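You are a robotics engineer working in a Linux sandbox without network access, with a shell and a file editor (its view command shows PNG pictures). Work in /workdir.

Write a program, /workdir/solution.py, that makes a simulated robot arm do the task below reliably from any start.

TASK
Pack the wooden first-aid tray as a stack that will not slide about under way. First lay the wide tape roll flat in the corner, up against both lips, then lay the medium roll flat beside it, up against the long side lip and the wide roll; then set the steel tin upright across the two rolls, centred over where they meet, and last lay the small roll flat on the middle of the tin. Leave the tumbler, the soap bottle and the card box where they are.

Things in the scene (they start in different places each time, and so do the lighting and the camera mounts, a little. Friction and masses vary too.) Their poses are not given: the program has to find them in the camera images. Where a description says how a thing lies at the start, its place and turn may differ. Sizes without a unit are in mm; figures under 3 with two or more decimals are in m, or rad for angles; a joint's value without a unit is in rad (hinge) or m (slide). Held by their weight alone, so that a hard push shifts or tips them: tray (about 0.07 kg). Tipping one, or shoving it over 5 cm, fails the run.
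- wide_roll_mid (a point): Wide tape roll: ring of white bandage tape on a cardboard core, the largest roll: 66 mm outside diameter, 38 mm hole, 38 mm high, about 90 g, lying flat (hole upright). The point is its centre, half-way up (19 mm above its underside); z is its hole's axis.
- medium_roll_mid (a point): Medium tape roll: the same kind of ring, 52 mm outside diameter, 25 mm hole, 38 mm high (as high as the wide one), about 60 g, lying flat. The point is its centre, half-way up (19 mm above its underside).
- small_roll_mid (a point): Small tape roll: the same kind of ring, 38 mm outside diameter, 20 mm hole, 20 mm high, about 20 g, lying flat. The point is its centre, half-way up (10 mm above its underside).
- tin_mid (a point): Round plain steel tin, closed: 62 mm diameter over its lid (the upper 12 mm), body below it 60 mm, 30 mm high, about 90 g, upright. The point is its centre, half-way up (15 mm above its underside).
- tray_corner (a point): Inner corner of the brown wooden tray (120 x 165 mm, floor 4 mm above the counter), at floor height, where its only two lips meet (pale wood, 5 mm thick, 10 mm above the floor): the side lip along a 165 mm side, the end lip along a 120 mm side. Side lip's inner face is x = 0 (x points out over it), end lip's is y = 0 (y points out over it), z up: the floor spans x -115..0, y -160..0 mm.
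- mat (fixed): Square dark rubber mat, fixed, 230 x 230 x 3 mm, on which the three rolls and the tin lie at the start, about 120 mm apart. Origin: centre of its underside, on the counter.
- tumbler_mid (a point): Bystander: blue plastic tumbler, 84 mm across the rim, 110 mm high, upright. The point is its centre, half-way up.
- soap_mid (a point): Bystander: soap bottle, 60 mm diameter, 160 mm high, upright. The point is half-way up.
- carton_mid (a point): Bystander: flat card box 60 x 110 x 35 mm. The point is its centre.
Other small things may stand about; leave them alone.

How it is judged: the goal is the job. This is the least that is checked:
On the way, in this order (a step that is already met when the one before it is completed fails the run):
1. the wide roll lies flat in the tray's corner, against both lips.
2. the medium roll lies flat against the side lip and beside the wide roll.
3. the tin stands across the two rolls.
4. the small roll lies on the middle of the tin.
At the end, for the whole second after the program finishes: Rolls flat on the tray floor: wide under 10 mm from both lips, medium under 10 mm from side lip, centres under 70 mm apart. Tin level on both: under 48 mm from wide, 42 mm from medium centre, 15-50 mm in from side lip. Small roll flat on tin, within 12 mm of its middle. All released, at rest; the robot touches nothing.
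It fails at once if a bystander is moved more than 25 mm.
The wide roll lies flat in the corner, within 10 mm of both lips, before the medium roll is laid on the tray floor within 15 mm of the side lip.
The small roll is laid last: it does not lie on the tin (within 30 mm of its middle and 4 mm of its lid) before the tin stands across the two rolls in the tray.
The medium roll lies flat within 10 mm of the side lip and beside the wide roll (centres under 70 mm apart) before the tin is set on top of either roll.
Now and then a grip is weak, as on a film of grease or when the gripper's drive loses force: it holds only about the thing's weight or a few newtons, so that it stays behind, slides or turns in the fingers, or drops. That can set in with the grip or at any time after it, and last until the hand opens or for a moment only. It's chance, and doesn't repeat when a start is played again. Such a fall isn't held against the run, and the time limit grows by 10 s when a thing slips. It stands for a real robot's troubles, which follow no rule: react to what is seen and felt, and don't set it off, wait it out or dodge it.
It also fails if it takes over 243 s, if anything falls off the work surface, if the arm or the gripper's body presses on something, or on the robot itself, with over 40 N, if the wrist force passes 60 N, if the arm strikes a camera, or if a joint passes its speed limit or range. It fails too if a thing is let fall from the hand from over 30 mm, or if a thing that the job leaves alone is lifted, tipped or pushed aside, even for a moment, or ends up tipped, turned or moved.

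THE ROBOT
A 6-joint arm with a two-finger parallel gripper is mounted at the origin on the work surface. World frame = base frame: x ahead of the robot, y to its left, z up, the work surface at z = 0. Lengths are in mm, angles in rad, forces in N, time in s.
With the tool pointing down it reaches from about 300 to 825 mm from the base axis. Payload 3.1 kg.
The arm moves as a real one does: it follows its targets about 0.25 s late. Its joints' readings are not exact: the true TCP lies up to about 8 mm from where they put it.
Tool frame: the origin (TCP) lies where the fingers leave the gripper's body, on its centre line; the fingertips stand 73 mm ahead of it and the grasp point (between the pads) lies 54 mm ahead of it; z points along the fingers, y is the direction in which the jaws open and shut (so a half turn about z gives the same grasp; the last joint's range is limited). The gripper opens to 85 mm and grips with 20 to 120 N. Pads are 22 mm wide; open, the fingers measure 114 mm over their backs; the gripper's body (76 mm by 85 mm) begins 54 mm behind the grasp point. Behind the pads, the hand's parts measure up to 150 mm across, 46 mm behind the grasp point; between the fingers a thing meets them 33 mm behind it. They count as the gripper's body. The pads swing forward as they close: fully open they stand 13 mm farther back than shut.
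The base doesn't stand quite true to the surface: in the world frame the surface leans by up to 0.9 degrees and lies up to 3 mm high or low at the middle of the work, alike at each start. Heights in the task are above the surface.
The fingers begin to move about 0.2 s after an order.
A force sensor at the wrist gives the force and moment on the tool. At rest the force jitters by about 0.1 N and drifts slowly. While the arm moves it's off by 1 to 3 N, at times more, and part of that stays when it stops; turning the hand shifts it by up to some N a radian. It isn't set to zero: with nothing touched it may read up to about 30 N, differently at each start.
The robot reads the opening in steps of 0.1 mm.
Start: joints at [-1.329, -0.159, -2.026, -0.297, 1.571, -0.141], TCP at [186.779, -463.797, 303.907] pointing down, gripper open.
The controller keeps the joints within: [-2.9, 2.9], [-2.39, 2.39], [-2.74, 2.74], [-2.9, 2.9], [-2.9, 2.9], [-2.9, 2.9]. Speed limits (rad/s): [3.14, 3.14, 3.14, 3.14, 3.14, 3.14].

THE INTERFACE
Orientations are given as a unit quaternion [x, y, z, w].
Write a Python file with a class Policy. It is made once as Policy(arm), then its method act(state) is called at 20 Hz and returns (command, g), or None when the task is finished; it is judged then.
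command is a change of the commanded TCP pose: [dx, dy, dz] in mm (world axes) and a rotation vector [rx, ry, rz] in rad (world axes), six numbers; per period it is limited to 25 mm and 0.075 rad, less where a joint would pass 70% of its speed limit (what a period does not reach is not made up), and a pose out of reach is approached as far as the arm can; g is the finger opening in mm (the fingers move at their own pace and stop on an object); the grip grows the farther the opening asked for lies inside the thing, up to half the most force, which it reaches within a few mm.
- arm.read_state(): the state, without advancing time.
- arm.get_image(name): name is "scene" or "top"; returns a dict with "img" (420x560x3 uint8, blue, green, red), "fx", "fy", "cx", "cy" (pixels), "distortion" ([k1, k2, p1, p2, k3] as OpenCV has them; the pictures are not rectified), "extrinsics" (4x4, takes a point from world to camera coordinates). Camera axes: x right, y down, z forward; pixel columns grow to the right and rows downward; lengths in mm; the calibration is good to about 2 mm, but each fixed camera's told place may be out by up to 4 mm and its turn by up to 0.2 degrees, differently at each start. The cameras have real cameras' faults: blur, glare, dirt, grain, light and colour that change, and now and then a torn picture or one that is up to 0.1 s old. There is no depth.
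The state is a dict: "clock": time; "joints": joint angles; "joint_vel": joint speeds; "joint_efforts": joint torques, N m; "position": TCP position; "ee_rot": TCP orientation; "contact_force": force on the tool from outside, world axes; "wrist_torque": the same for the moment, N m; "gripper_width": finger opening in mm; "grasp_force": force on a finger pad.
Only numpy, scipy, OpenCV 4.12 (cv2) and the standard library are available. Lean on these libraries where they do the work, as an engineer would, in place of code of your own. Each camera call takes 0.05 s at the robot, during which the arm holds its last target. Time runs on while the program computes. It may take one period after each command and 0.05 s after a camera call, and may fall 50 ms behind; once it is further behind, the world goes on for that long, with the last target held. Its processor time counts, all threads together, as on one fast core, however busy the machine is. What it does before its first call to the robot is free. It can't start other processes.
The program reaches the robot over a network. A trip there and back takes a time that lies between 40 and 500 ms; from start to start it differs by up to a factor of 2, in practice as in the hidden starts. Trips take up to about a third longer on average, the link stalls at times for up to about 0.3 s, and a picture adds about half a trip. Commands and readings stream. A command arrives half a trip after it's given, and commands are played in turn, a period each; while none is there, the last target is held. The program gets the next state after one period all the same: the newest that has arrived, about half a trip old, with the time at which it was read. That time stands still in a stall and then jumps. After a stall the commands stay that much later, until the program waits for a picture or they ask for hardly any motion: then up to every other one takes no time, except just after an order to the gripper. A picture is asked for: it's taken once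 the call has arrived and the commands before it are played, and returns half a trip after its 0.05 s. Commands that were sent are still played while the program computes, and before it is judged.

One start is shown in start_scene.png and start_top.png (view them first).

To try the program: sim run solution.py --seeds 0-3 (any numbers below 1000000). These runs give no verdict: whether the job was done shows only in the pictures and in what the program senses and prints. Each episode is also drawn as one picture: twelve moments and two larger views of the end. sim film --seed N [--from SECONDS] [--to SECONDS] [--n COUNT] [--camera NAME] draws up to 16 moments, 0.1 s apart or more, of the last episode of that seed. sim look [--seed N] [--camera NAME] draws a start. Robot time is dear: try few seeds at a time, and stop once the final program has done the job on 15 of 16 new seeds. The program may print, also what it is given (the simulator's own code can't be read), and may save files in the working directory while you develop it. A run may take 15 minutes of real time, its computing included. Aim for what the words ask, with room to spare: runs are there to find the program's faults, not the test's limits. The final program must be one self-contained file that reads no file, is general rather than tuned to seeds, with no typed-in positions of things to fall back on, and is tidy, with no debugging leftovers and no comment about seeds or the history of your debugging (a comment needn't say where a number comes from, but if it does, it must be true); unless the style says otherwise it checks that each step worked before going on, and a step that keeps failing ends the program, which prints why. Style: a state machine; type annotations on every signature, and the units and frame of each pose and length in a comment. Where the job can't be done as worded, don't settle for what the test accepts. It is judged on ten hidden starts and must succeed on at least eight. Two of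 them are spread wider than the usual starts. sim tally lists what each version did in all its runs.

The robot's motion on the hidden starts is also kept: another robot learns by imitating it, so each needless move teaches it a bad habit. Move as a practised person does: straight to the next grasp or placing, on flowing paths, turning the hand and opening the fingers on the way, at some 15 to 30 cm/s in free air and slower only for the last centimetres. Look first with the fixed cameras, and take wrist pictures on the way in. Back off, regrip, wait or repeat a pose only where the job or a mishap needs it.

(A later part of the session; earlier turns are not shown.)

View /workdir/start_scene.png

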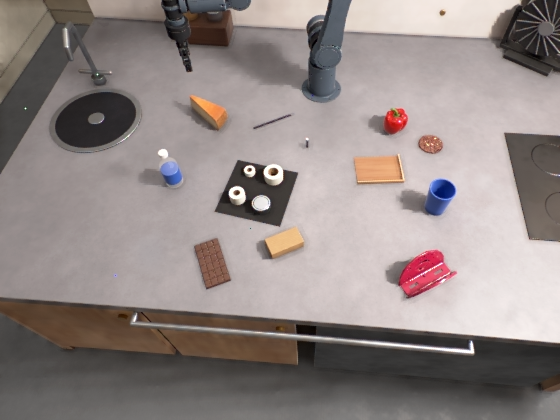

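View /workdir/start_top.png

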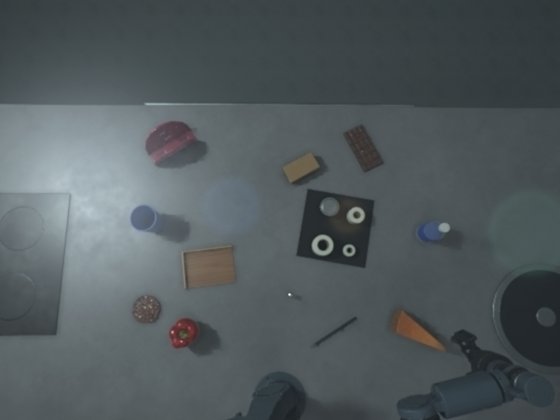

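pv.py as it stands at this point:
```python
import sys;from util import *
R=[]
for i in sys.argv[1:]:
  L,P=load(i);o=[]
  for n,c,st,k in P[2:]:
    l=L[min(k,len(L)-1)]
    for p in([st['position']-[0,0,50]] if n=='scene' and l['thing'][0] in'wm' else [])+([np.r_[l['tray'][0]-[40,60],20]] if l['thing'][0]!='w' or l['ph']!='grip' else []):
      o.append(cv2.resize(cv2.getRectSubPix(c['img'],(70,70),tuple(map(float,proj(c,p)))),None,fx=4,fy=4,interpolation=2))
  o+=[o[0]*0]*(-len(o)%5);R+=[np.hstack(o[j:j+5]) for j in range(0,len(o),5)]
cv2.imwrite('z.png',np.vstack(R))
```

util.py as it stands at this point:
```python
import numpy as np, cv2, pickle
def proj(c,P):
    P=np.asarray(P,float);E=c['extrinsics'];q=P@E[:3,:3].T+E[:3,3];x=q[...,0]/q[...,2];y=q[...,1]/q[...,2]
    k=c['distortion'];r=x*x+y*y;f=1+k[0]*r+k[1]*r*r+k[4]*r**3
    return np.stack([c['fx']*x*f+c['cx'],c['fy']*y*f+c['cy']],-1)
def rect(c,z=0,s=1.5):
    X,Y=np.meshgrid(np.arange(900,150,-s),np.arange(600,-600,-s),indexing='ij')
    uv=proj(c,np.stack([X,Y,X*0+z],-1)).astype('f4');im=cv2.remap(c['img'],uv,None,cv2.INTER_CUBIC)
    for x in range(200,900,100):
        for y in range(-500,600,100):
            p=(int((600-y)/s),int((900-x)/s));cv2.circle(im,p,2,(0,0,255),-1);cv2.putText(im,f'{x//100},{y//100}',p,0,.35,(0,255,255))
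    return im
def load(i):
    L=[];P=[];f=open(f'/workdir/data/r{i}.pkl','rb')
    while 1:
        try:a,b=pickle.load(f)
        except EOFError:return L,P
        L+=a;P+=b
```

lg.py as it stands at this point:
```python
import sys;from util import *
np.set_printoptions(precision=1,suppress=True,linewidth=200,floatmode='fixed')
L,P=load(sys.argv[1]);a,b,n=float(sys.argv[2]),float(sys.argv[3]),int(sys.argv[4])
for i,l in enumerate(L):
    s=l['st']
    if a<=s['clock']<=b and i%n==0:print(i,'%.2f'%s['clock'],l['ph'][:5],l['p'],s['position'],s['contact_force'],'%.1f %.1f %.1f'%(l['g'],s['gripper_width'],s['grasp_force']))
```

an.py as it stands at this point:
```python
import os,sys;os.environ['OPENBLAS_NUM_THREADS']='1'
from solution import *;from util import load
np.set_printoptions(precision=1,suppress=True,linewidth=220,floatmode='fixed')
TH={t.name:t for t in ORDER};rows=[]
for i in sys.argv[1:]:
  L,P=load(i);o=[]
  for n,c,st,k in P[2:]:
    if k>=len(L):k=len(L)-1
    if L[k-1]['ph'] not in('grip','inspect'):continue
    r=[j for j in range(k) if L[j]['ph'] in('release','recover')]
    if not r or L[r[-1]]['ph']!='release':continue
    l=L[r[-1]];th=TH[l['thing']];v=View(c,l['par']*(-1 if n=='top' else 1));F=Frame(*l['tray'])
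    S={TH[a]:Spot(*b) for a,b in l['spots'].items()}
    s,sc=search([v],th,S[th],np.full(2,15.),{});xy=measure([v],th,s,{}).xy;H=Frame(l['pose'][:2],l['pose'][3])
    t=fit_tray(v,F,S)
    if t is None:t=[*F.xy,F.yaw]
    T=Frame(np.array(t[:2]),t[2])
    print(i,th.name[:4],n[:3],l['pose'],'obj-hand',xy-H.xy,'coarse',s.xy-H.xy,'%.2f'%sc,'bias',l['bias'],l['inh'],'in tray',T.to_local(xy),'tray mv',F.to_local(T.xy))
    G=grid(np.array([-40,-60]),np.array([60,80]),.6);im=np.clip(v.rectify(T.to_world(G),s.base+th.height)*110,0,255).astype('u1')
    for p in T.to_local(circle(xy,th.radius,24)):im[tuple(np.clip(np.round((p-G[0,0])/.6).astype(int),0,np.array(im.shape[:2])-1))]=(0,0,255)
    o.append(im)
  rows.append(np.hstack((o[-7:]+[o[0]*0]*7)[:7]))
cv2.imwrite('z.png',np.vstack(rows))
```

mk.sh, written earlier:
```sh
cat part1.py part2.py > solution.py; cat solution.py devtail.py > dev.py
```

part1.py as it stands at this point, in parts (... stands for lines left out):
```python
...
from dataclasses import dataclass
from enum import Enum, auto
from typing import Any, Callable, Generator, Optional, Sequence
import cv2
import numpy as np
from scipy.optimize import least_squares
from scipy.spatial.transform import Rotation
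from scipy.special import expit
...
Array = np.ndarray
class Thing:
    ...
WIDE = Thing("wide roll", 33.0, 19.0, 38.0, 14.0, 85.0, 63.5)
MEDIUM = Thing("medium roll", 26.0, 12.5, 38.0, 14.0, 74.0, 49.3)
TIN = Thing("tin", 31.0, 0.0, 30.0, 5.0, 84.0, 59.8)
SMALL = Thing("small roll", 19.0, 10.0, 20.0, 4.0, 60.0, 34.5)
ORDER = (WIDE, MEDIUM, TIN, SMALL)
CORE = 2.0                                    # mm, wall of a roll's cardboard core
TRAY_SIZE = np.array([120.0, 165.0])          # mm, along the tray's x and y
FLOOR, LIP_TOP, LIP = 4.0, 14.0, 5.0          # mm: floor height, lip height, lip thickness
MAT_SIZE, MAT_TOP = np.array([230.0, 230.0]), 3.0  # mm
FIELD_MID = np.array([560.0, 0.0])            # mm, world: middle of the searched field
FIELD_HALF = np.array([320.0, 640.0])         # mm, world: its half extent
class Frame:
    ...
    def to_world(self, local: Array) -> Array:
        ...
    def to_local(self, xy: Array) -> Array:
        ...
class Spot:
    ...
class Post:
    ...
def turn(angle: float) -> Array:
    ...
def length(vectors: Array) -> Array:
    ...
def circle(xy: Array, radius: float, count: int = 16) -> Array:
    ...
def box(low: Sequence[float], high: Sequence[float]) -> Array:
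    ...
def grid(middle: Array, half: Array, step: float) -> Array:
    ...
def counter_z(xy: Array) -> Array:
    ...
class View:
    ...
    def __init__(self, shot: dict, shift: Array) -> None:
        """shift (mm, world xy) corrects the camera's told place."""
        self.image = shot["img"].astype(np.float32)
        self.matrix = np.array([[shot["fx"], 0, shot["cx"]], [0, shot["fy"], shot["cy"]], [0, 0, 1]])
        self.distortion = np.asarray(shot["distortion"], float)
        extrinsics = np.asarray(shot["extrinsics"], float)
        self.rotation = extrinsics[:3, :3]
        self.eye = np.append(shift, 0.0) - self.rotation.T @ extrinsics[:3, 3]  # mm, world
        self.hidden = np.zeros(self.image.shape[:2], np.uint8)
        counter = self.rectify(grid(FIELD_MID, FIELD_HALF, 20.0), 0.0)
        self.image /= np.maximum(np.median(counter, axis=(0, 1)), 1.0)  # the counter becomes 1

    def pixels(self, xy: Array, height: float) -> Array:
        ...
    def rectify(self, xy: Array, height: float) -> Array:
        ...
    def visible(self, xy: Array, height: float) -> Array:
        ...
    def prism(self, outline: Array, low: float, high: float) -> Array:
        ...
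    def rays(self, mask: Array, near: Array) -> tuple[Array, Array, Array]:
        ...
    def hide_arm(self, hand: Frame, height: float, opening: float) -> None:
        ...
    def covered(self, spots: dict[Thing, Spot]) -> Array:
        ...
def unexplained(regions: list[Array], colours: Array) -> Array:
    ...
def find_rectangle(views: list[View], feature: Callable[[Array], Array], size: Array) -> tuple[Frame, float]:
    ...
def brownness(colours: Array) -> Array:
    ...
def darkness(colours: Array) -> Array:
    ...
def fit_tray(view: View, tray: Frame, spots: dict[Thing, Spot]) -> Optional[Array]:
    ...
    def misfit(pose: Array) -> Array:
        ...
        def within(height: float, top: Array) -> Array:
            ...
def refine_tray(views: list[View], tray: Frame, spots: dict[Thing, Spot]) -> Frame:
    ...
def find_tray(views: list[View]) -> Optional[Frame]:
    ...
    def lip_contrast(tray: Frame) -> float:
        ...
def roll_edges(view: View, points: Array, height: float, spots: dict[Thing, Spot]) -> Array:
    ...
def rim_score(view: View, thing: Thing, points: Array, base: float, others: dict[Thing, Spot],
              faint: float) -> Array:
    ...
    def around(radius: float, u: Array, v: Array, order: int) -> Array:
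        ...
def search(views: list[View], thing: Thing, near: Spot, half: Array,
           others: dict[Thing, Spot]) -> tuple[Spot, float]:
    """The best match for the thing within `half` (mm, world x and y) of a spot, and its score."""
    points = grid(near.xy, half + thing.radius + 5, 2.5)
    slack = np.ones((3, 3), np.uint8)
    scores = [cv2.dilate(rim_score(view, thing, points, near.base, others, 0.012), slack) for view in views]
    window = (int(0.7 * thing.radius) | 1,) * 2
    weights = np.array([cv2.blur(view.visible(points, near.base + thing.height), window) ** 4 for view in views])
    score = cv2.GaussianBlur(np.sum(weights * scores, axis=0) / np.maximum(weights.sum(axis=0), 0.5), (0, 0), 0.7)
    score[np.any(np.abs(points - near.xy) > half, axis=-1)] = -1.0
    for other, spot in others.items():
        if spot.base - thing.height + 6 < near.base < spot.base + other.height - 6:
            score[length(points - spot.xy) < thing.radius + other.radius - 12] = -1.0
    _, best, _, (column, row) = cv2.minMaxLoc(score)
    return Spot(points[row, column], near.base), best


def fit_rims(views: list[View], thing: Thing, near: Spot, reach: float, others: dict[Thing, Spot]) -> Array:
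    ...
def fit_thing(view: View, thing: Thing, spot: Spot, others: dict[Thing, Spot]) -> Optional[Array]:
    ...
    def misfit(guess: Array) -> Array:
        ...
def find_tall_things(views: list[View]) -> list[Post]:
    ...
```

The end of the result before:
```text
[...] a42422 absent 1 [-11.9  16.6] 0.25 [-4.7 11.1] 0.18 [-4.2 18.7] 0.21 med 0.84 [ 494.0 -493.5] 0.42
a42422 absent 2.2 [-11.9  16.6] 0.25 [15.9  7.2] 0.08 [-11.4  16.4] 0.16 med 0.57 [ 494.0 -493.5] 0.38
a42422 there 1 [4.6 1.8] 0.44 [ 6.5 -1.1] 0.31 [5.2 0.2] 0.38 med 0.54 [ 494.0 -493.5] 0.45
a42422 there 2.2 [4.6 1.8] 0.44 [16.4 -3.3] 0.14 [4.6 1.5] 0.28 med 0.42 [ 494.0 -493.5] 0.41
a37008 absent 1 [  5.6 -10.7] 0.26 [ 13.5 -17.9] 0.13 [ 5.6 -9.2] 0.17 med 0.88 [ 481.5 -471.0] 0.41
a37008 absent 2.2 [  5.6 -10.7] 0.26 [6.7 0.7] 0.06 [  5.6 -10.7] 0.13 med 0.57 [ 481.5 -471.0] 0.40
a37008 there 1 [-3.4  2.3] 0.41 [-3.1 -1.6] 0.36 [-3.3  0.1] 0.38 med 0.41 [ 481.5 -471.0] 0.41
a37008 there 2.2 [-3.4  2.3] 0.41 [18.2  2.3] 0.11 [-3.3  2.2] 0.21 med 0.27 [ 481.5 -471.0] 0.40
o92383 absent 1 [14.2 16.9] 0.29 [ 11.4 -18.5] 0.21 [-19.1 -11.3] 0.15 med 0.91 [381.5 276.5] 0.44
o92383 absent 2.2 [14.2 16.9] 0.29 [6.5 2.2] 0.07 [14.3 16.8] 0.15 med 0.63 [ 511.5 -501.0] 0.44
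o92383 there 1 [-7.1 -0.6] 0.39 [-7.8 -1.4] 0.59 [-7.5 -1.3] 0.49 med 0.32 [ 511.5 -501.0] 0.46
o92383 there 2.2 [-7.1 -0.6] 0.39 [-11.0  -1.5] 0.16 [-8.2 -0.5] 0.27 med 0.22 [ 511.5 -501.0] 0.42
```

```bash
cd /workdir; cat > ed.py <<'E'
class F:
    def __init__(s,p): s.p=p;s.s=open(p).read()
    def sub(s,a,b,new):
        i=s.s.index(a);j=s.s.index(b,i) if b else len(s.s);s.s=s.s[:i]+new+s.s[j:];s.w()
    def rep(s,a,b):
        assert a in s.s,a
        s.s=s.s.replace(a,b);s.w()
    def w(s): open(s.p,'w').write(s.s)
a=F('part1.py');b=F('part2.py')
E
python3 - <<'E'
from ed import *
a.rep("""        self.image /= ""","""        self.clarity = 1.0 - 0.85 * np.mean(counter[..., 1] > 245.0)  # low for a washed-out picture
        self.image /= """)
a.rep("""    weights = np.array([cv2.blur(view.visible(points, near.base + thing.height), window) ** 4 for view in views])
""","""    weights = np.array([view.clarity * cv2.blur(view.visible(points, near.base + thing.height), window) ** 4
                        for view in views]) / max(view.clarity for view in views)
""")
b.rep("""            perched =""","""            if thing is TIN and length(spot.xy - expected.xy) < 10.0:  # here sight is no surer than the arm
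                spot = Spot((spot.xy + expected.xy) / 2, spot.base)
            perched =""")
E
sh mk.sh; sim run dev.py --seeds 5-10 | grep -v drawn;sim run dev.py --seeds 146| grep -v drawn;sim run dev.py --seeds 156| grep -v drawn
```

```text
seed 5: ran (40.43 s, 0.54 s of it while the program computed)
  peaks (forces smoothed over 0.04 s; joint_speed as a share of its limit): {'wrist_N': 10.1, 'joint_speed': 0.29}
  printed:
    ID 89931
      inhand [ 1.5 -1.1]
    wide roll 0.88
      tray moved [0.8 4.2] 0.8
      off [ 0.2 -2.4] 1.7 bias [-0.2 -1.2]
    wide roll 0.85
    medium roll 0.87
      tray moved [3.  3.5] 0.6
      off [-0.7  0.2] 1.8 bias [ 2.  -1.6]
    tin 0.45
      off [0.5 0.1] 0.0 bias [ 2.  -1.6]
    small roll 0.81
      off [-1.5  2.1] 0.0 bias [ 2.  -1.6]
    38.9 s, DONE: the tray is packed
seed 6: ran (37.31 s, 0.47 s of it while the program computed)
  peaks (forces smoothed over 0.04 s; joint_speed as a share of its limit): {'wrist_N': 16.12, 'joint_speed': 0.26}
  printed:
    ID 91259
      inhand [ 0.7 -2. ]
    wide roll 0.86
      tray moved [1.  1.1] 0.3
      off [ 0.7 -1.8] -1.2 bias [ 0.2 -3. ]
    wide roll 0.83
    medium roll 0.82
      tray moved [3.9 1.1] 0.5
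      off [-2.1 -2.5] -1.4 bias [ 1.4 -2.9]
    tin 0.33
      off [ 0.8 -1.1] 0.0 bias [ 1.4 -2.9]
    small roll 0.69
      off [ 1.6 -3. ] 0.0 bias [ 1.4 -2.9]
    35.8 s, DONE: the tray is packed
seed 7: ran (49.63 s, 1.5 s of it while the program computed)
  peaks (forces smoothed over 0.04 s; joint_speed as a share of its limit): {'wrist_N': 47.12, 'joint_speed': 0.51}
  printed:
    ID 34775
      inhand [1.5 0.4]
    wide roll 0.94
      tray moved [1.9 1.8] 0.1
      off [-0.8 -1.1] -2.0 bias [-0.2 -0.3]
    wide roll 0.9
    medium roll 0.91
      tray moved [4.8 5.3] 1.3
      off [-6.8 -0.1] -1.6 bias [-0.4 -0.2]
    21.1 s, REACH: the medium roll lies askew, laying it anew
    wide roll 0.95
    medium roll 0.27
    31.1 s, RECOVER: the medium roll is not seen where it was laid
       local wide roll 0.95
       again wide roll [ 0. -0.] 4.0
       local medium roll 0.27
       global Spot(xy=array([547.81477824, 175.17712663]), base=42.0) 0.45
       local wide roll 0.95
       again wide roll [ 0. -0.] 4.0
       local medium roll 0.27
       global Spot(xy=array([547.80925361, 172.68322141]), base=42.0) 0.45
       local wide roll 0.95
       again wide roll [ 0. -0.] 4.0
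       local medium roll 0.27
       global Spot(xy=array([547.80920413, 172.68925937]), base=42.0) 0.45
       local wide roll 0.95
       again wide roll [-0. -0.] 4.0
       local medium roll 0.26
       global Spot(xy=array([547.80463547, 175.17542575]), base=42.0) 0.45
       local wide roll 0.95
       again wide roll [-0. -0.] 4.0
       local medium roll 0.27
       global Spot(xy=array([547.79753485, 175.17248992]), base=42.0) 0.45
       local wide roll 0.95
       again wide roll [-0. -0.] 4.0
       local medium roll 0.27
       global Spot(xy=array([547.80497168, 172.67892979]), base=42.0) 0.45
    47.9 s, FAILED: cannot find the medium roll lying flat within reach
seed 8: ran (49.57 s, 1.52 s of it while the program computed)
  peaks (forces smoothed over 0.04 s; joint_speed as a share of its limit): {'wrist_N': 15.51, 'joint_speed': 0.3}
  printed:
    ID 70195
      inhand [ 3.8 -2.4]
    wide roll 0.91
      tray moved [4.7 9.5] 0.7
      off [-4.9 -8.4] -1.0 bias [-0.8 -3.9]
    14.0 s, REACH: the wide roll lies askew, laying it anew
      inhand [-1.9  1.6]
    wide roll 0.91
      tray moved [1.5 1.5] 0.5
      off [-2.2 -1.6] -0.6 bias [-1.2 -3.8]
    wide roll 0.92
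    medium roll 0.23
    30.3 s, RECOVER: the medium roll is not seen where it was laid
       local wide roll 0.91
       again wide roll [-0. -0.] 4.0
       local medium roll 0.23
       global Spot(xy=array([536.87195892, -69.00030473]), base=42.0) 0.47
       local wide roll 0.91
       again wide roll [ 0. -0.] 4.0
       local medium roll 0.23
       global Spot(xy=array([536.89029876, -69.02650862]), base=42.0) 0.47
       local wide roll 0.91
       again wide roll [-0. -0.] 4.0
       local medium roll 0.23
       global Spot(xy=array([536.87165851, -69.00967953]), base=42.0) 0.47
       local wide roll 0.92
       again wide roll [-0. -0.] 4.0
       local medium roll 0.23
       global Spot(xy=array([536.84863231, -69.0137643 ]), base=42.0) 0.48
       local wide roll 0.91
       again wide roll [-0.  0.] 4.0
       local medium roll 0.23
       global Spot(xy=array([536.82337018, -68.9841678 ]), base=42.0) 0.48
       local wide roll 0.91
       again wide roll [ 0. -0.] 4.0
       local medium roll 0.23
       global Spot(xy=array([536.87870124, -69.01339715]), base=42.0) 0.48
    47.9 s, FAILED: cannot find the medium roll lying flat within reach
seed 9: ran (35.55 s, 0.53 s of it while the program computed)
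  peaks (forces smoothed over 0.04 s; joint_speed as a share of its limit): {'wrist_N': 8.79, 'joint_speed': 0.2}
  printed:
    ID 47353
      inhand [0.9 1.6]
    wide roll 0.81
      tray moved [1.7 2.6] 0.0
      off [-0.1 -1.1] 0.4 bias [1.2 3.3]
    wide roll 0.78
    medium roll 0.81
      tray moved [2.  0.2] 0.1
      off [0.3 0.1] 0.4 bias [2.7 2.9]
    tin 0.43
      off [-0.4  0.2] 0.0 bias [2.7 2.9]
    small roll 0.73
      off [-0.2  1.1] 0.0 bias [2.7 2.9]
    34.1 s, DONE: the tray is packed
seed 10: ran (39.96 s, 0.55 s of it while the program computed)
  peaks (forces smoothed over 0.04 s; joint_speed as a share of its limit): {'wrist_N': 15.3, 'joint_speed': 0.27}
  printed:
    ID 01681
      inhand [1.6 2.3]
    wide roll 0.94
      tray moved [-0.3  0.8] 0.4
      off [-0.4 -1.3] 0.3 bias [0.4 1.7]
    wide roll 0.93
    medium roll 0.91
      tray moved [1.6 0.4] 0.1
      off [-1.  -2.8] 0.1 bias [-0.1  1.8]
    tin 0.37
      off [ 0.7 -1. ] 0.0 bias [-0.1  1.8]
    small roll 0.89
      off [ 1.3 -3.3] 0.0 bias [-0.1  1.8]
    38.4 s, DONE: the tray is packed
6 run
seed 146: ran (39.74 s, 0.58 s of it while the program computed)
  peaks (forces smoothed over 0.04 s; joint_speed as a share of its limit): {'wrist_N': 9.55, 'joint_speed': 0.48}
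  printed:
    ID 64235
      inhand [8.8 3. ]
    wide roll 0.84
      tray moved [0.8 3.8] 0.8
      off [-0.8 -1.7] 0.0 bias [0.1 0.5]
    wide roll 0.82
    medium roll 0.83
      tray moved [3.9 1.5] 0.5
      off [-1.1 -4.6] 0.0 bias [2.1 0.2]
    tin 0.24
      off [-0.9 -0.6] 0.0 bias [2.1 0.2]
    small roll 0.35
      off [ 2.7 -3.9] 0.0 bias [2.1 0.2]
    38.2 s, DONE: the tray is packed
1 run
seed 156: ran (34.78 s, 0.45 s of it while the program computed)
  peaks (forces smoothed over 0.04 s; joint_speed as a share of its limit): {'wrist_N': 9.89, 'joint_speed': 0.25}
  printed:
    ID 64629
    wide roll 0.93
      tray moved [1.7 6.4] -0.1
      off [-0.4 -1.8] 0.0 bias [2.2 0.7]
    wide roll 0.91
    medium roll 0.88
      tray moved [2.6 1.9] 1.3
      off [ 0.8 -1.4] -0.5 bias [ 4.5 -3.5]
    tin 0.37
      off [0.6 1.3] 0.0 bias [ 4.5 -3.5]
    small roll 0.91
      off [0.4 3.2] 0.0 bias [ 4.5 -3.5]
    33.1 s, DONE: the tray is packed
1 run
```

```bash
cd /workdir; cp data/r34775.pkl data/rf7.pkl; cp data/r70195.pkl data/rf8.pkl; sed -i 's/in P\[2:\]/in P[3:12]/' pv.py; python3 pv.py 34775 70195; cat > gr.py <<'E'
import sys;from util import *
for i in sys.argv[1:]:
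  L,P=load(i);last=None;print(i);f0=L[0]['st']['contact_force'][2]
  for l in L:
    s=l['st'];cur=np.array([s['gripper_width']*6*(s['grasp_force']>0),s['grasp_force']/2,(s['contact_force'][2]-f0)/5])
    if last is None or np.abs(cur-last).max()>1:
      last=cur;print('%.2f'%s['clock'],l['ph'][:4],l['thing'][:3],s['position'].round(0),'g%.1f w%.1f F%.1f fz%.0f'%(l['g'],s['gripper_width'],s['grasp_force'],cur[2]*5))
E
python3 gr.py 34775 70195
```

View /workdir/z.png

```text
34775
0.00 reac wid [ 185. -461.  299.] g85.0 w85.4 F0.0 fz0
5.89 carr wid [632. -45.  81.] g63.5 w64.8 F53.1 fz0
6.58 carr wid [633. -46.  81.] g63.5 w64.5 F56.0 fz8
7.47 carr wid [631. -46.  81.] g63.5 w64.5 F55.9 fz-3
9.03 carr wid [538. 173. 112.] g65.7 w64.9 F30.6 fz-2
9.05 carr wid [538. 173. 111.] g65.7 w65.6 F20.0 fz-1
9.15 rele wid [537. 173. 106.] g65.7 w65.8 F20.2 fz-1
10.12 reac med [545. 179.  81.] g74.0 w65.8 F20.4 fz4
10.17 reac med [545. 178.  81.] g74.0 w70.4 F0.0 fz-0
13.80 carr med [ 557. -162.   85.] g49.3 w50.1 F41.0 fz7
14.55 carr med [ 556. -161.   85.] g49.3 w50.1 F40.7 fz-2
15.93 carr med [536.  64. 154.] g50.8 w49.9 F30.9 fz-0
16.03 carr med [534.  87. 152.] g50.8 w50.3 F11.9 fz2
16.12 carr med [532. 104. 147.] g50.8 w50.4 F9.2 fz1
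16.55 carr med [531. 116. 115.] g50.8 w50.6 F0.8 fz-1
16.60 carr med [531. 116. 112.] g50.8 w50.8 F0.0 fz0
16.74 rele med [531. 116. 106.] g50.8 w50.8 F0.2 fz1
17.54 reac tin [538. 121.  84.] g84.0 w51.4 F0.0 fz0
21.02 grip tin [ 645. -145.   73.] g84.0 w60.6 F45.8 fz6
21.51 reac med [ 645. -145.   72.] g84.0 w60.8 F39.2 fz-0
21.56 reac med [ 645. -145.   72.] g74.0 w61.3 F18.3 fz1
21.65 reac med [ 645. -145.   72.] g74.0 w64.8 F0.0 fz-0
24.28 carr med [540. 124.  84.] g49.3 w50.6 F25.0 fz11
24.33 carr med [540. 124.  84.] g49.3 w50.1 F38.2 fz6
24.48 carr med [540. 124.  84.] g49.3 w49.9 F32.4 fz3
24.55 carr med [540. 124.  84.] g49.3 w50.2 F18.8 fz2
24.56 carr med [540. 124.  84.] g49.3 w50.3 F14.0 fz2
24.61 carr med [540. 124.  83.] g49.3 w50.4 F8.9 fz1
26.71 carr med [539. 118. 110.] g50.7 w50.7 F0.0 fz0
26.76 carr med [539. 118. 109.] g50.7 w50.7 F0.0 fz-0
26.85 carr med [539. 119. 107.] g50.7 w50.7 F2.1 fz4
26.95 rele med [540. 119. 107.] g50.7 w50.7 F4.8 fz9
27.05 rele med [541. 118. 106.] g50.7 w50.7 F8.5 fz18
27.24 reac tin [545. 118. 104.] g66.0 w50.7 F11.5 fz24
27.41 reac tin [549. 116. 102.] g66.0 w50.7 F18.7 fz46
27.58 reac tin [555. 120. 101.] g66.0 w50.7 F16.7 fz41
27.73 reac tin [558. 120. 101.] g84.0 w50.7 F18.7 fz46
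27.83 reac tin [558. 121. 101.] g84.0 w51.3 F16.5 fz23
27.86 reac tin [558. 120.  99.] g84.0 w54.4 F19.8 fz26
27.97 reac tin [546. 118.  82.] g84.0 w65.9 F0.0 fz-6
28.02 reac tin [549. 118.  86.] g84.0 w66.1 F0.0 fz4
28.07 reac tin [546. 118.  85.] g84.0 w66.1 F0.0 fz-2
31.17 reco tin [ 645. -145.   72.] g84.0 w60.6 F45.9 fz6
33.39 reco tin [ 645. -145.   71.] g84.0 w84.0 F0.0 fz-0
70195
0.00 reac wid [ 185. -461.  299.] g85.0 w85.4 F0.0 fz0
6.40 grip wid [481.  74.  80.] g63.5 w69.4 F1.6 fz1
6.50 carr wid [482.  74.  81.] g63.5 w64.2 F35.7 fz12
8.05 carr wid [482.  74.  81.] g63.5 w64.1 F36.1 fz1
9.08 carr wid [529. -58. 149.] g64.8 w63.8 F21.2 fz1
9.66 carr wid [541. -93. 112.] g64.8 w64.5 F0.0 fz0
9.69 carr wid [541. -93. 110.] g64.8 w64.7 F0.0 fz0
9.84 rele wid [542. -94. 105.] g64.8 w64.8 F0.6 fz1
10.09 reac med [543. -94.  95.] g80.0 w64.8 F0.0 fz0
10.29 reac med [542. -93.  88.] g80.0 w64.8 F0.3 fz2
10.70 reac med [544. -85.  81.] g74.0 w65.3 F0.0 fz-0
13.89 grip med [574.  58.  84.] g74.0 w50.3 F53.2 fz6
14.65 reac wid [573.  58.  83.] g85.0 w52.8 F0.0 fz1
17.60 carr wid [546. -85.  82.] g63.5 w64.2 F44.0 fz8
18.46 carr wid [545. -85.  82.] g65.1 w64.2 F43.8 fz2
19.02 rele wid [543. -84. 108.] g65.1 w65.2 F18.6 fz-1
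20.03 reac med [547. -75.  81.] g74.0 w72.1 F0.0 fz-0
22.90 carr med [574.  57.  82.] g49.3 w49.9 F18.7 fz2
25.78 rele med [ 572. -137.  110.] g49.8 w50.2 F18.7 fz0
25.83 rele med [ 573. -137.  108.] g49.8 w50.2 F19.3 fz7
26.32 reac tin [ 574. -136.   93.] g66.0 w50.2 F21.4 fz8
26.68 reac tin [ 575. -132.   87.] g84.0 w50.7 F0.1 fz2
26.73 reac tin [ 574. -131.   85.] g84.0 w57.2 F0.0 fz-1
26.94 reac tin [ 573. -129.   87.] g84.0 w66.1 F0.0 fz-0
26.99 reac tin [ 573. -128.   92.] g84.0 w66.1 F0.0 fz-0
30.33 reco tin [539. 185.  73.] g84.0 w60.6 F45.3 fz8
32.47 reco tin [537. 186.  73.] g84.0 w84.0 F0.0 fz-0
```

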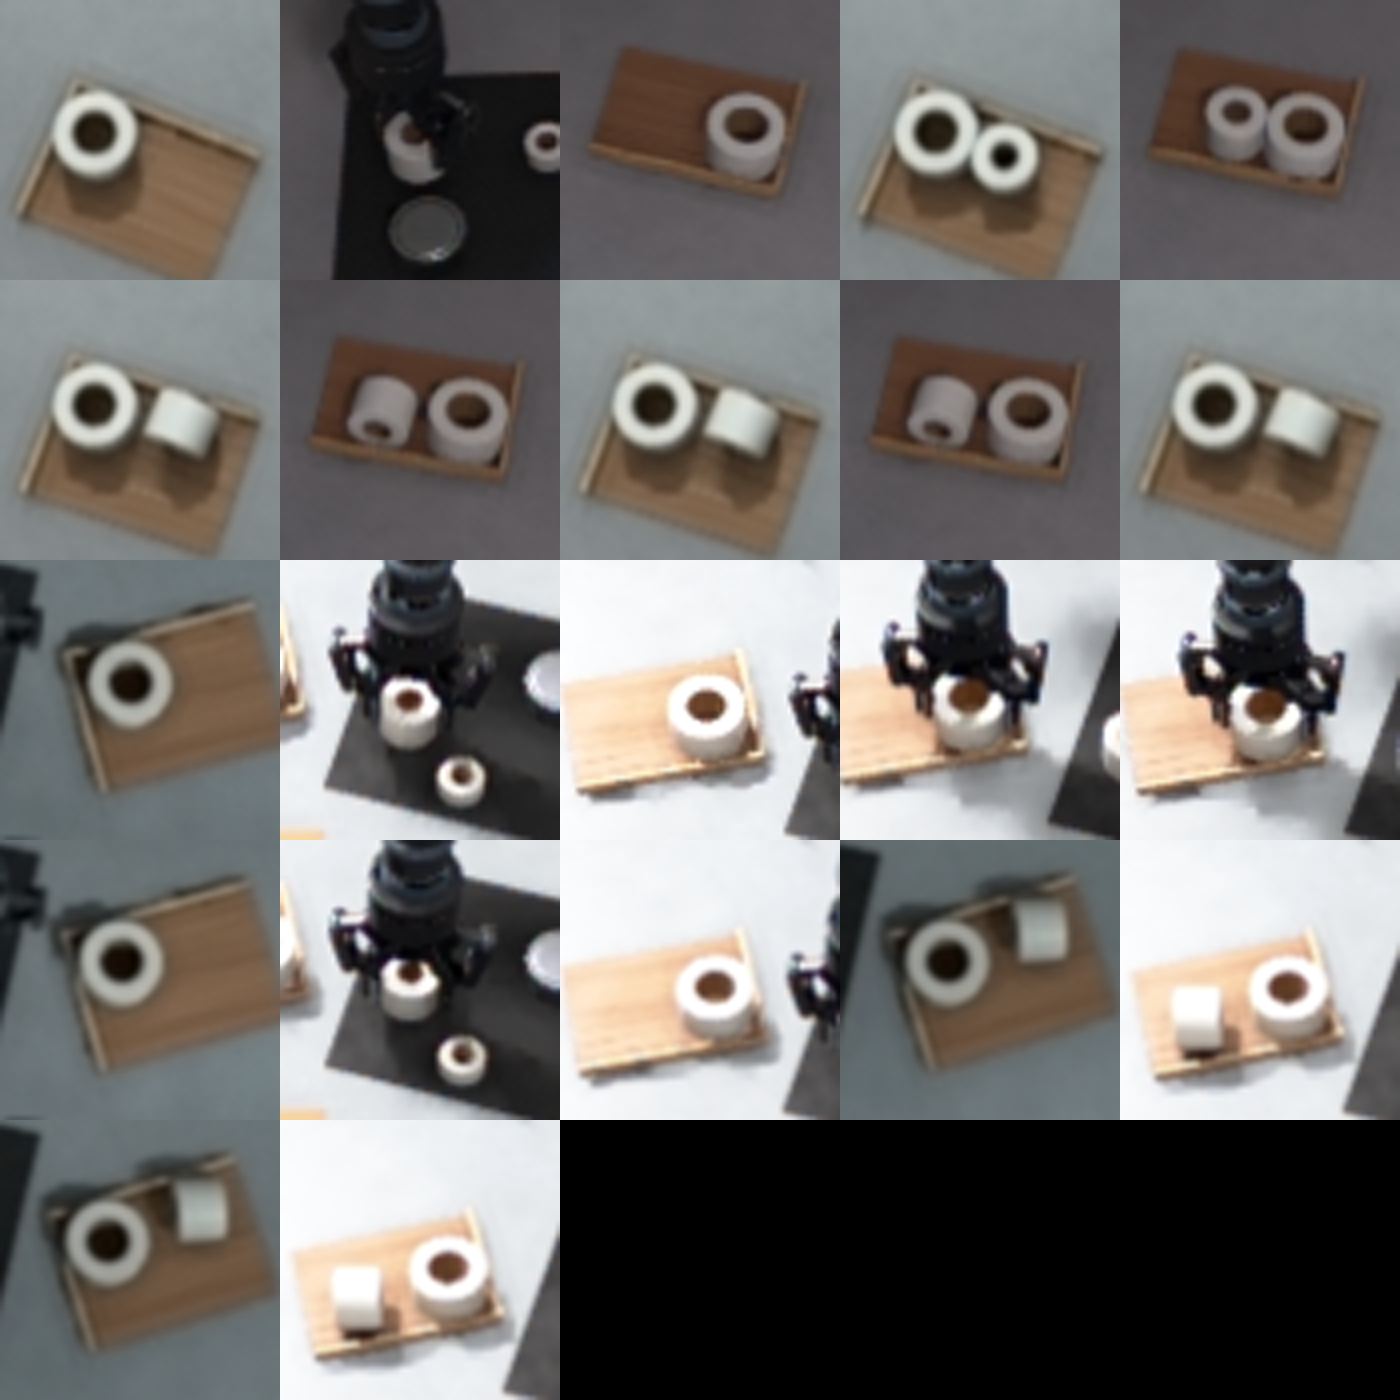

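```bash
cd /workdir; python3 lg.py f8 20.8 27.2 2 | cut -c1-110; python3 an.py f8; sim film --seed 8 --from 23.5 --to 27 --n 12 --camera scene; python3 - <<'E'
from util import *
import glob
for f in sorted(glob.glob('data/r*.pkl')):
    i=f[6:-4]
    if i[0] in 'cf':continue
    L,P=load(i);o=[]
    for k in range(1,len(L)):
        if L[k]['ph']=='carry' and L[k-1]['ph']!='carry':
            e=next((j for j in range(k,len(L)) if L[j]['ph']!='carry'),len(L)-1)
            o.append('%s %.0f/%.0f/%.0f'%(L[k]['thing'][0],L[k+8]['st']['grasp_force'],L[e-12]['st']['grasp_force'],L[min(e+8,len(L)-1)]['st']['grasp_force']))
    print(i,*o,L[-1]['bias'].round(1),sep='  ')
E
```

```text
308 20.85 reach [573.5  56.7  85.3] [562.8  -5.1 132.6] [0.8 0.3 4.4] 74.0 74.0 0.0
310 20.95 reach [573.5  56.7  82.3] [567.3  16.9 134.0] [1.4 0.0 3.6] 74.0 74.0 0.0
312 21.05 grip [573.5  56.7  82.3] [569.3  37.3 132.3] [-1.0  1.7  3.5] 74.0 74.0 0.0
314 21.15 grip [573.5  56.7  82.3] [570.7  43.7 129.4] [ 0.9 -0.5  4.3] 49.3 74.0 0.0
316 22.90 carry [573.5  56.7  86.2] [573.5  56.7  82.4] [2.3 0.6 5.5] 49.3 49.9 18.7
318 23.05 carry [573.5  56.7  97.8] [573.5  56.7  82.4] [1.8 0.5 5.5] 49.3 49.9 18.7
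320 23.15 carry [573.5  56.7 117.0] [573.5  56.7  82.4] [1.9 0.6 5.4] 49.3 49.9 18.7
322 23.24 carry [573.5  56.6 133.7] [573.5  56.7  82.4] [1.9 0.6 5.5] 49.3 49.9 18.7
324 23.34 carry [573.3  48.6 143.0] [573.5  56.7  82.4] [1.9 0.6 5.5] 49.3 49.9 18.7
326 23.39 carry [573.1  31.0 149.6] [573.5  56.7  82.4] [2.0 0.5 5.5] 49.3 49.9 18.7
328 23.41 carry [572.7   8.9 153.7] [573.5  56.7  82.4] [1.9 0.6 5.5] 49.3 49.9 18.7
330 23.51 carry [572.4 -10.5 155.4] [573.5  56.7  82.4] [1.9 0.9 5.4] 49.3 49.9 18.7
332 23.77 carry [572.1 -28.4 155.7] [572.4  56.5  82.1] [ 1.3 -0.1  2.7] 49.3 49.9 18.7
334 23.82 carry [571.9 -45.9 155.8] [571.8  56.5  84.5] [ 2.0 -0.5  1.8] 49.3 49.9 18.7
336 23.89 carry [571.6 -63.6 155.8] [571.6  56.4  91.2] [ 1.0 -1.1  2.5] 49.3 49.9 18.7
338 23.99 carry [571.3 -82.4 155.1] [570.4  56.5 103.6] [ 0.4 -0.7  3.8] 49.3 49.9 18.7
340 24.12 carry [ 571.0 -103.7  153.0] [569.9  56.1 121.2] [0.6 0.5 4.1] 49.3 49.9 18.7
342 24.23 carry [ 570.7 -123.1  149.0] [570.0  48.3 131.9] [0.5 1.2 2.8] 49.3 49.9 18.7
344 24.36 carry [ 570.5 -134.9  143.4] [570.8  28.0 142.8] [0.4 1.5 4.0] 49.3 49.9 18.7
346 24.46 carry [ 570.4 -136.5  132.3] [570.6  10.2 147.0] [ 1.8 -0.5  3.4] 49.3 49.9 18.7
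348 24.56 carry [ 570.4 -136.5  123.2] [570.3  -7.8 149.3] [-0.4  1.0  2.4] 49.3 49.9 18.7
350 24.66 carry [ 570.4 -136.5  116.5] [570.0 -25.5 150.4] [ 1.1 -0.1  2.4] 49.3 49.9 18.7
352 24.69 carry [ 570.4 -136.5  112.5] [570.0 -31.4 150.6] [ 0.6 -1.1  2.4] 49.3 49.9 18.7
354 24.79 carry [ 570.4 -136.5  108.6] [569.8 -49.3 151.8] [-2.2 -1.4  2.5] 49.8 49.9 18.7
356 24.89 carry [ 570.4 -136.5  104.6] [570.1 -68.0 154.1] [1.3 0.2 5.8] 49.8 49.9 18.7
358 25.06 carry [ 570.4 -136.5  100.7] [ 569.0 -100.3  150.7] [2.9 1.3 4.0] 49.8 49.9 18.7
360 25.11 carry [ 570.4 -136.5   96.8] [ 568.5 -109.6  148.6] [ 1.9 -0.5  2.3] 49.8 49.9 18.7
362 25.21 carry [ 570.5 -136.5   92.8] [ 567.2 -127.3  143.2] [-0.8 -0.9  3.6] 49.8 49.9 18.7
364 25.31 carry [ 571.4 -134.6   89.6] [ 568.0 -132.5  135.5] [0.9 1.1 4.4] 49.8 50.1 18.7
366 25.38 carry [ 573.0 -131.5   88.1] [ 568.5 -134.9  130.0] [ 0.9 -0.2  3.5] 49.8 50.1 18.7
368 25.48 carry [ 574.7 -128.1   87.1] [ 569.6 -136.1  123.1] [0.2 1.2 2.5] 49.8 50.1 18.7
370 25.61 carry [ 574.9 -127.7   84.5] [ 570.9 -136.9  116.7] [-0.2 -0.2  4.1] 49.8 50.1 18.7
372 25.71 relea [ 574.9 -127.7   84.5] [ 571.6 -137.1  112.5] [ 0.2 -0.1  4.3] 49.8 50.1 18.7
374 25.83 relea [ 574.9 -127.7   84.5] [ 572.6 -137.5  108.5] [-1.9 -0.5 10.7] 49.8 50.2 19.3
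376 25.93 relea [ 574.9 -127.7   84.5] [ 573.2 -138.0  105.7] [-2.3 -1.4 12.6] 66.0 50.2 19.7
378 26.06 reach [ 574.9 -127.7   85.4] [ 573.7 -138.3  101.4] [ 0.6 -2.1 12.5] 66.0 50.2 20.2
380 26.06 reach [ 574.9 -127.7   93.4] [ 573.7 -138.3  101.4] [ 0.6 -2.1 12.5] 66.0 50.2 20.2
382 26.22 reach [ 574.9 -127.7  108.9] [ 573.9 -138.4   95.9] [ 0.5 -2.3 11.5] 66.0 50.2 21.0
384 26.32 reach [ 574.7 -125.6  120.6] [ 574.1 -136.4   92.8] [-0.3 -2.1 11.8] 66.0 50.2 21.4
386 26.43 reach [ 573.1 -112.6  126.3] [ 574.4 -134.1   89.7] [ 0.4 -2.1 11.2] 66.0 50.2 21.7
388 26.52 reach [570.5 -90.8 130.3] [ 574.5 -132.9   87.9] [-0.0 -1.9 11.7] 84.0 50.2 21.9
390 26.62 reach [567.2 -63.3 132.4] [ 574.6 -132.4   86.9] [-0.0 -2.0 11.2] 84.0 50.2 22.0
392 26.68 reach [563.9 -35.5 132.6] [ 574.6 -132.1   86.5] [ 1.0 -0.9  6.3] 84.0 50.7 0.1
394 26.78 reach [560.5  -7.8 132.5] [ 574.4 -130.6   85.2] [-0.3  0.9  4.3] 84.0 64.3 0.0
396 26.94 reach [557.2  20.0 132.4] [ 573.3 -128.7   87.4] [-0.9 -0.9  3.5] 84.0 66.1 0.0
398 27.04 reach [553.8  47.8 132.3] [ 573.1 -127.6   97.6] [ 0.0 -0.3  3.5] 84.0 66.1 0.0
400 27.17 reach [550.5  75.5 132.2] [ 574.2 -123.4  112.5] [ 0.6 -0.2  3.7] 84.0 66.1 0.0
f8 wide top [544.8 -89.1  84.7  -0.2] obj-hand [-1.7 -4.3] coarse [-1.9 -5.2] 0.96 bias [-0.7 -3.5] [-0.0  0.0] in tray [-39.7 -42.6] tray mv [ 5.8 10.8]
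f8 wide sce [544.8 -89.1  84.7  -0.2] obj-hand [-0.9 -3.8] coarse [-1.9 -5.2] 0.84 bias [-0.7 -3.5] [-0.0  0.0] in tray [-37.0 -41.0] tray mv [4.4 9.2]
f8 wide sce [544.8 -89.1  84.7  -0.2] obj-hand [ 4.9 -5.1] coarse [ 0.6 -2.7] 0.55 bias [-0.7 -3.5] [-0.0  0.0] in tray [-26.4 -44.6] tray mv [-1.8 10.1]
f8 wide top [547.2 -79.5  84.7  -0.1] obj-hand [-1.9 -5.1] coarse [-1.9 -4.7] 0.97 bias [-1.6 -2.9] [ 0.9 -0.0] in tray [-35.6 -35.0] tray mv [1.4 1.9]
f8 wide sce [547.2 -79.5  84.7  -0.1] obj-hand [-1.5 -4.2] coarse [-1.9 -4.7] 0.85 bias [-1.6 -2.9] [ 0.9 -0.0] in tray [-34.7 -34.0] tray mv [1.6 0.9]
f8 medi top [ 573.9 -132.3   87.9   -1.1] obj-hand [1.9 9.3] coarse [1.9 9.3] 0.30 bias [-1.2 -3.8] [-0.5  0.0] in tray [-24.8 -91.7] tray mv [ 4.9 11.5]
f8 medi sce [ 573.9 -132.3   87.9   -1.1] obj-hand [ -8.8 -19.6] coarse [ -3.1 -15.7] 0.21 bias [-1.2 -3.8] [-0.5  0.0] in tray [ -43.0 -116.1] tray mv [ 2.7 12.2]
picture: /workdir/pics/part_0_8.png
01681  w 26/25/8  m 54/53/24  t 46/45/10  s 44/44/26  [-0.1  1.8]
25457  w 63/62/22  m 54/54/24  t 46/45/10  s 37/37/16  [0.1 1.3]
34775  w 56/56/20  m 41/12/0  m 9/8/13  [-0.4 -0.2]
37008  w 56/56/20  m 34/34/14  t 45/45/11  s 52/51/31  [0.1 0.3]
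42422  w 51/51/19  m 33/32/10  t 46/45/10  s 51/51/31  [-0.2 -3.8]
47353  w 35/34/13  m 53/53/24  t 46/46/10  s 41/41/24  [2.7 2.9]
64235  w 63/63/23  m 43/43/19  t 46/45/10  s 49/49/29  [2.1 0.2]
64629  w 46/46/20  m 33/32/12  t 45/45/11  s 53/52/31  [ 4.5 -3.5]
70195  w 36/21/0  w 44/44/18  m 19/19/20  [-1.2 -3.8]
89931  w 46/46/17  m 52/51/23  t 46/45/10  s 52/52/31  [ 2.  -1.6]
91259  w 16/16/16  m 32/31/11  t 45/45/11  s 43/42/25  [ 1.4 -2.9]
92383  w 27/27/11  w 25/25/6  m 32/32/9  t 46/46/10  s 37/37/16  [ 5.5 -2.2]
94371  w 39/39/15  m 51/51/23  t 46/45/10  s 44/44/26  [1.4 2.6]
a25457  w 63/62/22  m 54/54/24  t 46/45/10  s 37/37/16  [0.1 1.3]
a37008  w 56/56/20  m 34/34/14  t 45/45/11  s 52/51/31  [0.1 0.3]
a42422  w 51/51/19  m 33/32/10  t 46/45/10  s 51/51/31  [-0.2 -3.8]
a94371  w 39/39/15  m 51/51/23  t 46/45/10  s 44/44/26  [1.4 2.6]
o92383  w 27/27/11  w 25/25/6  m 32/32/9  t 46/46/10  s 37/37/16  [ 5.5 -2.2]
```

View /workdir/pics/part_0_8.png

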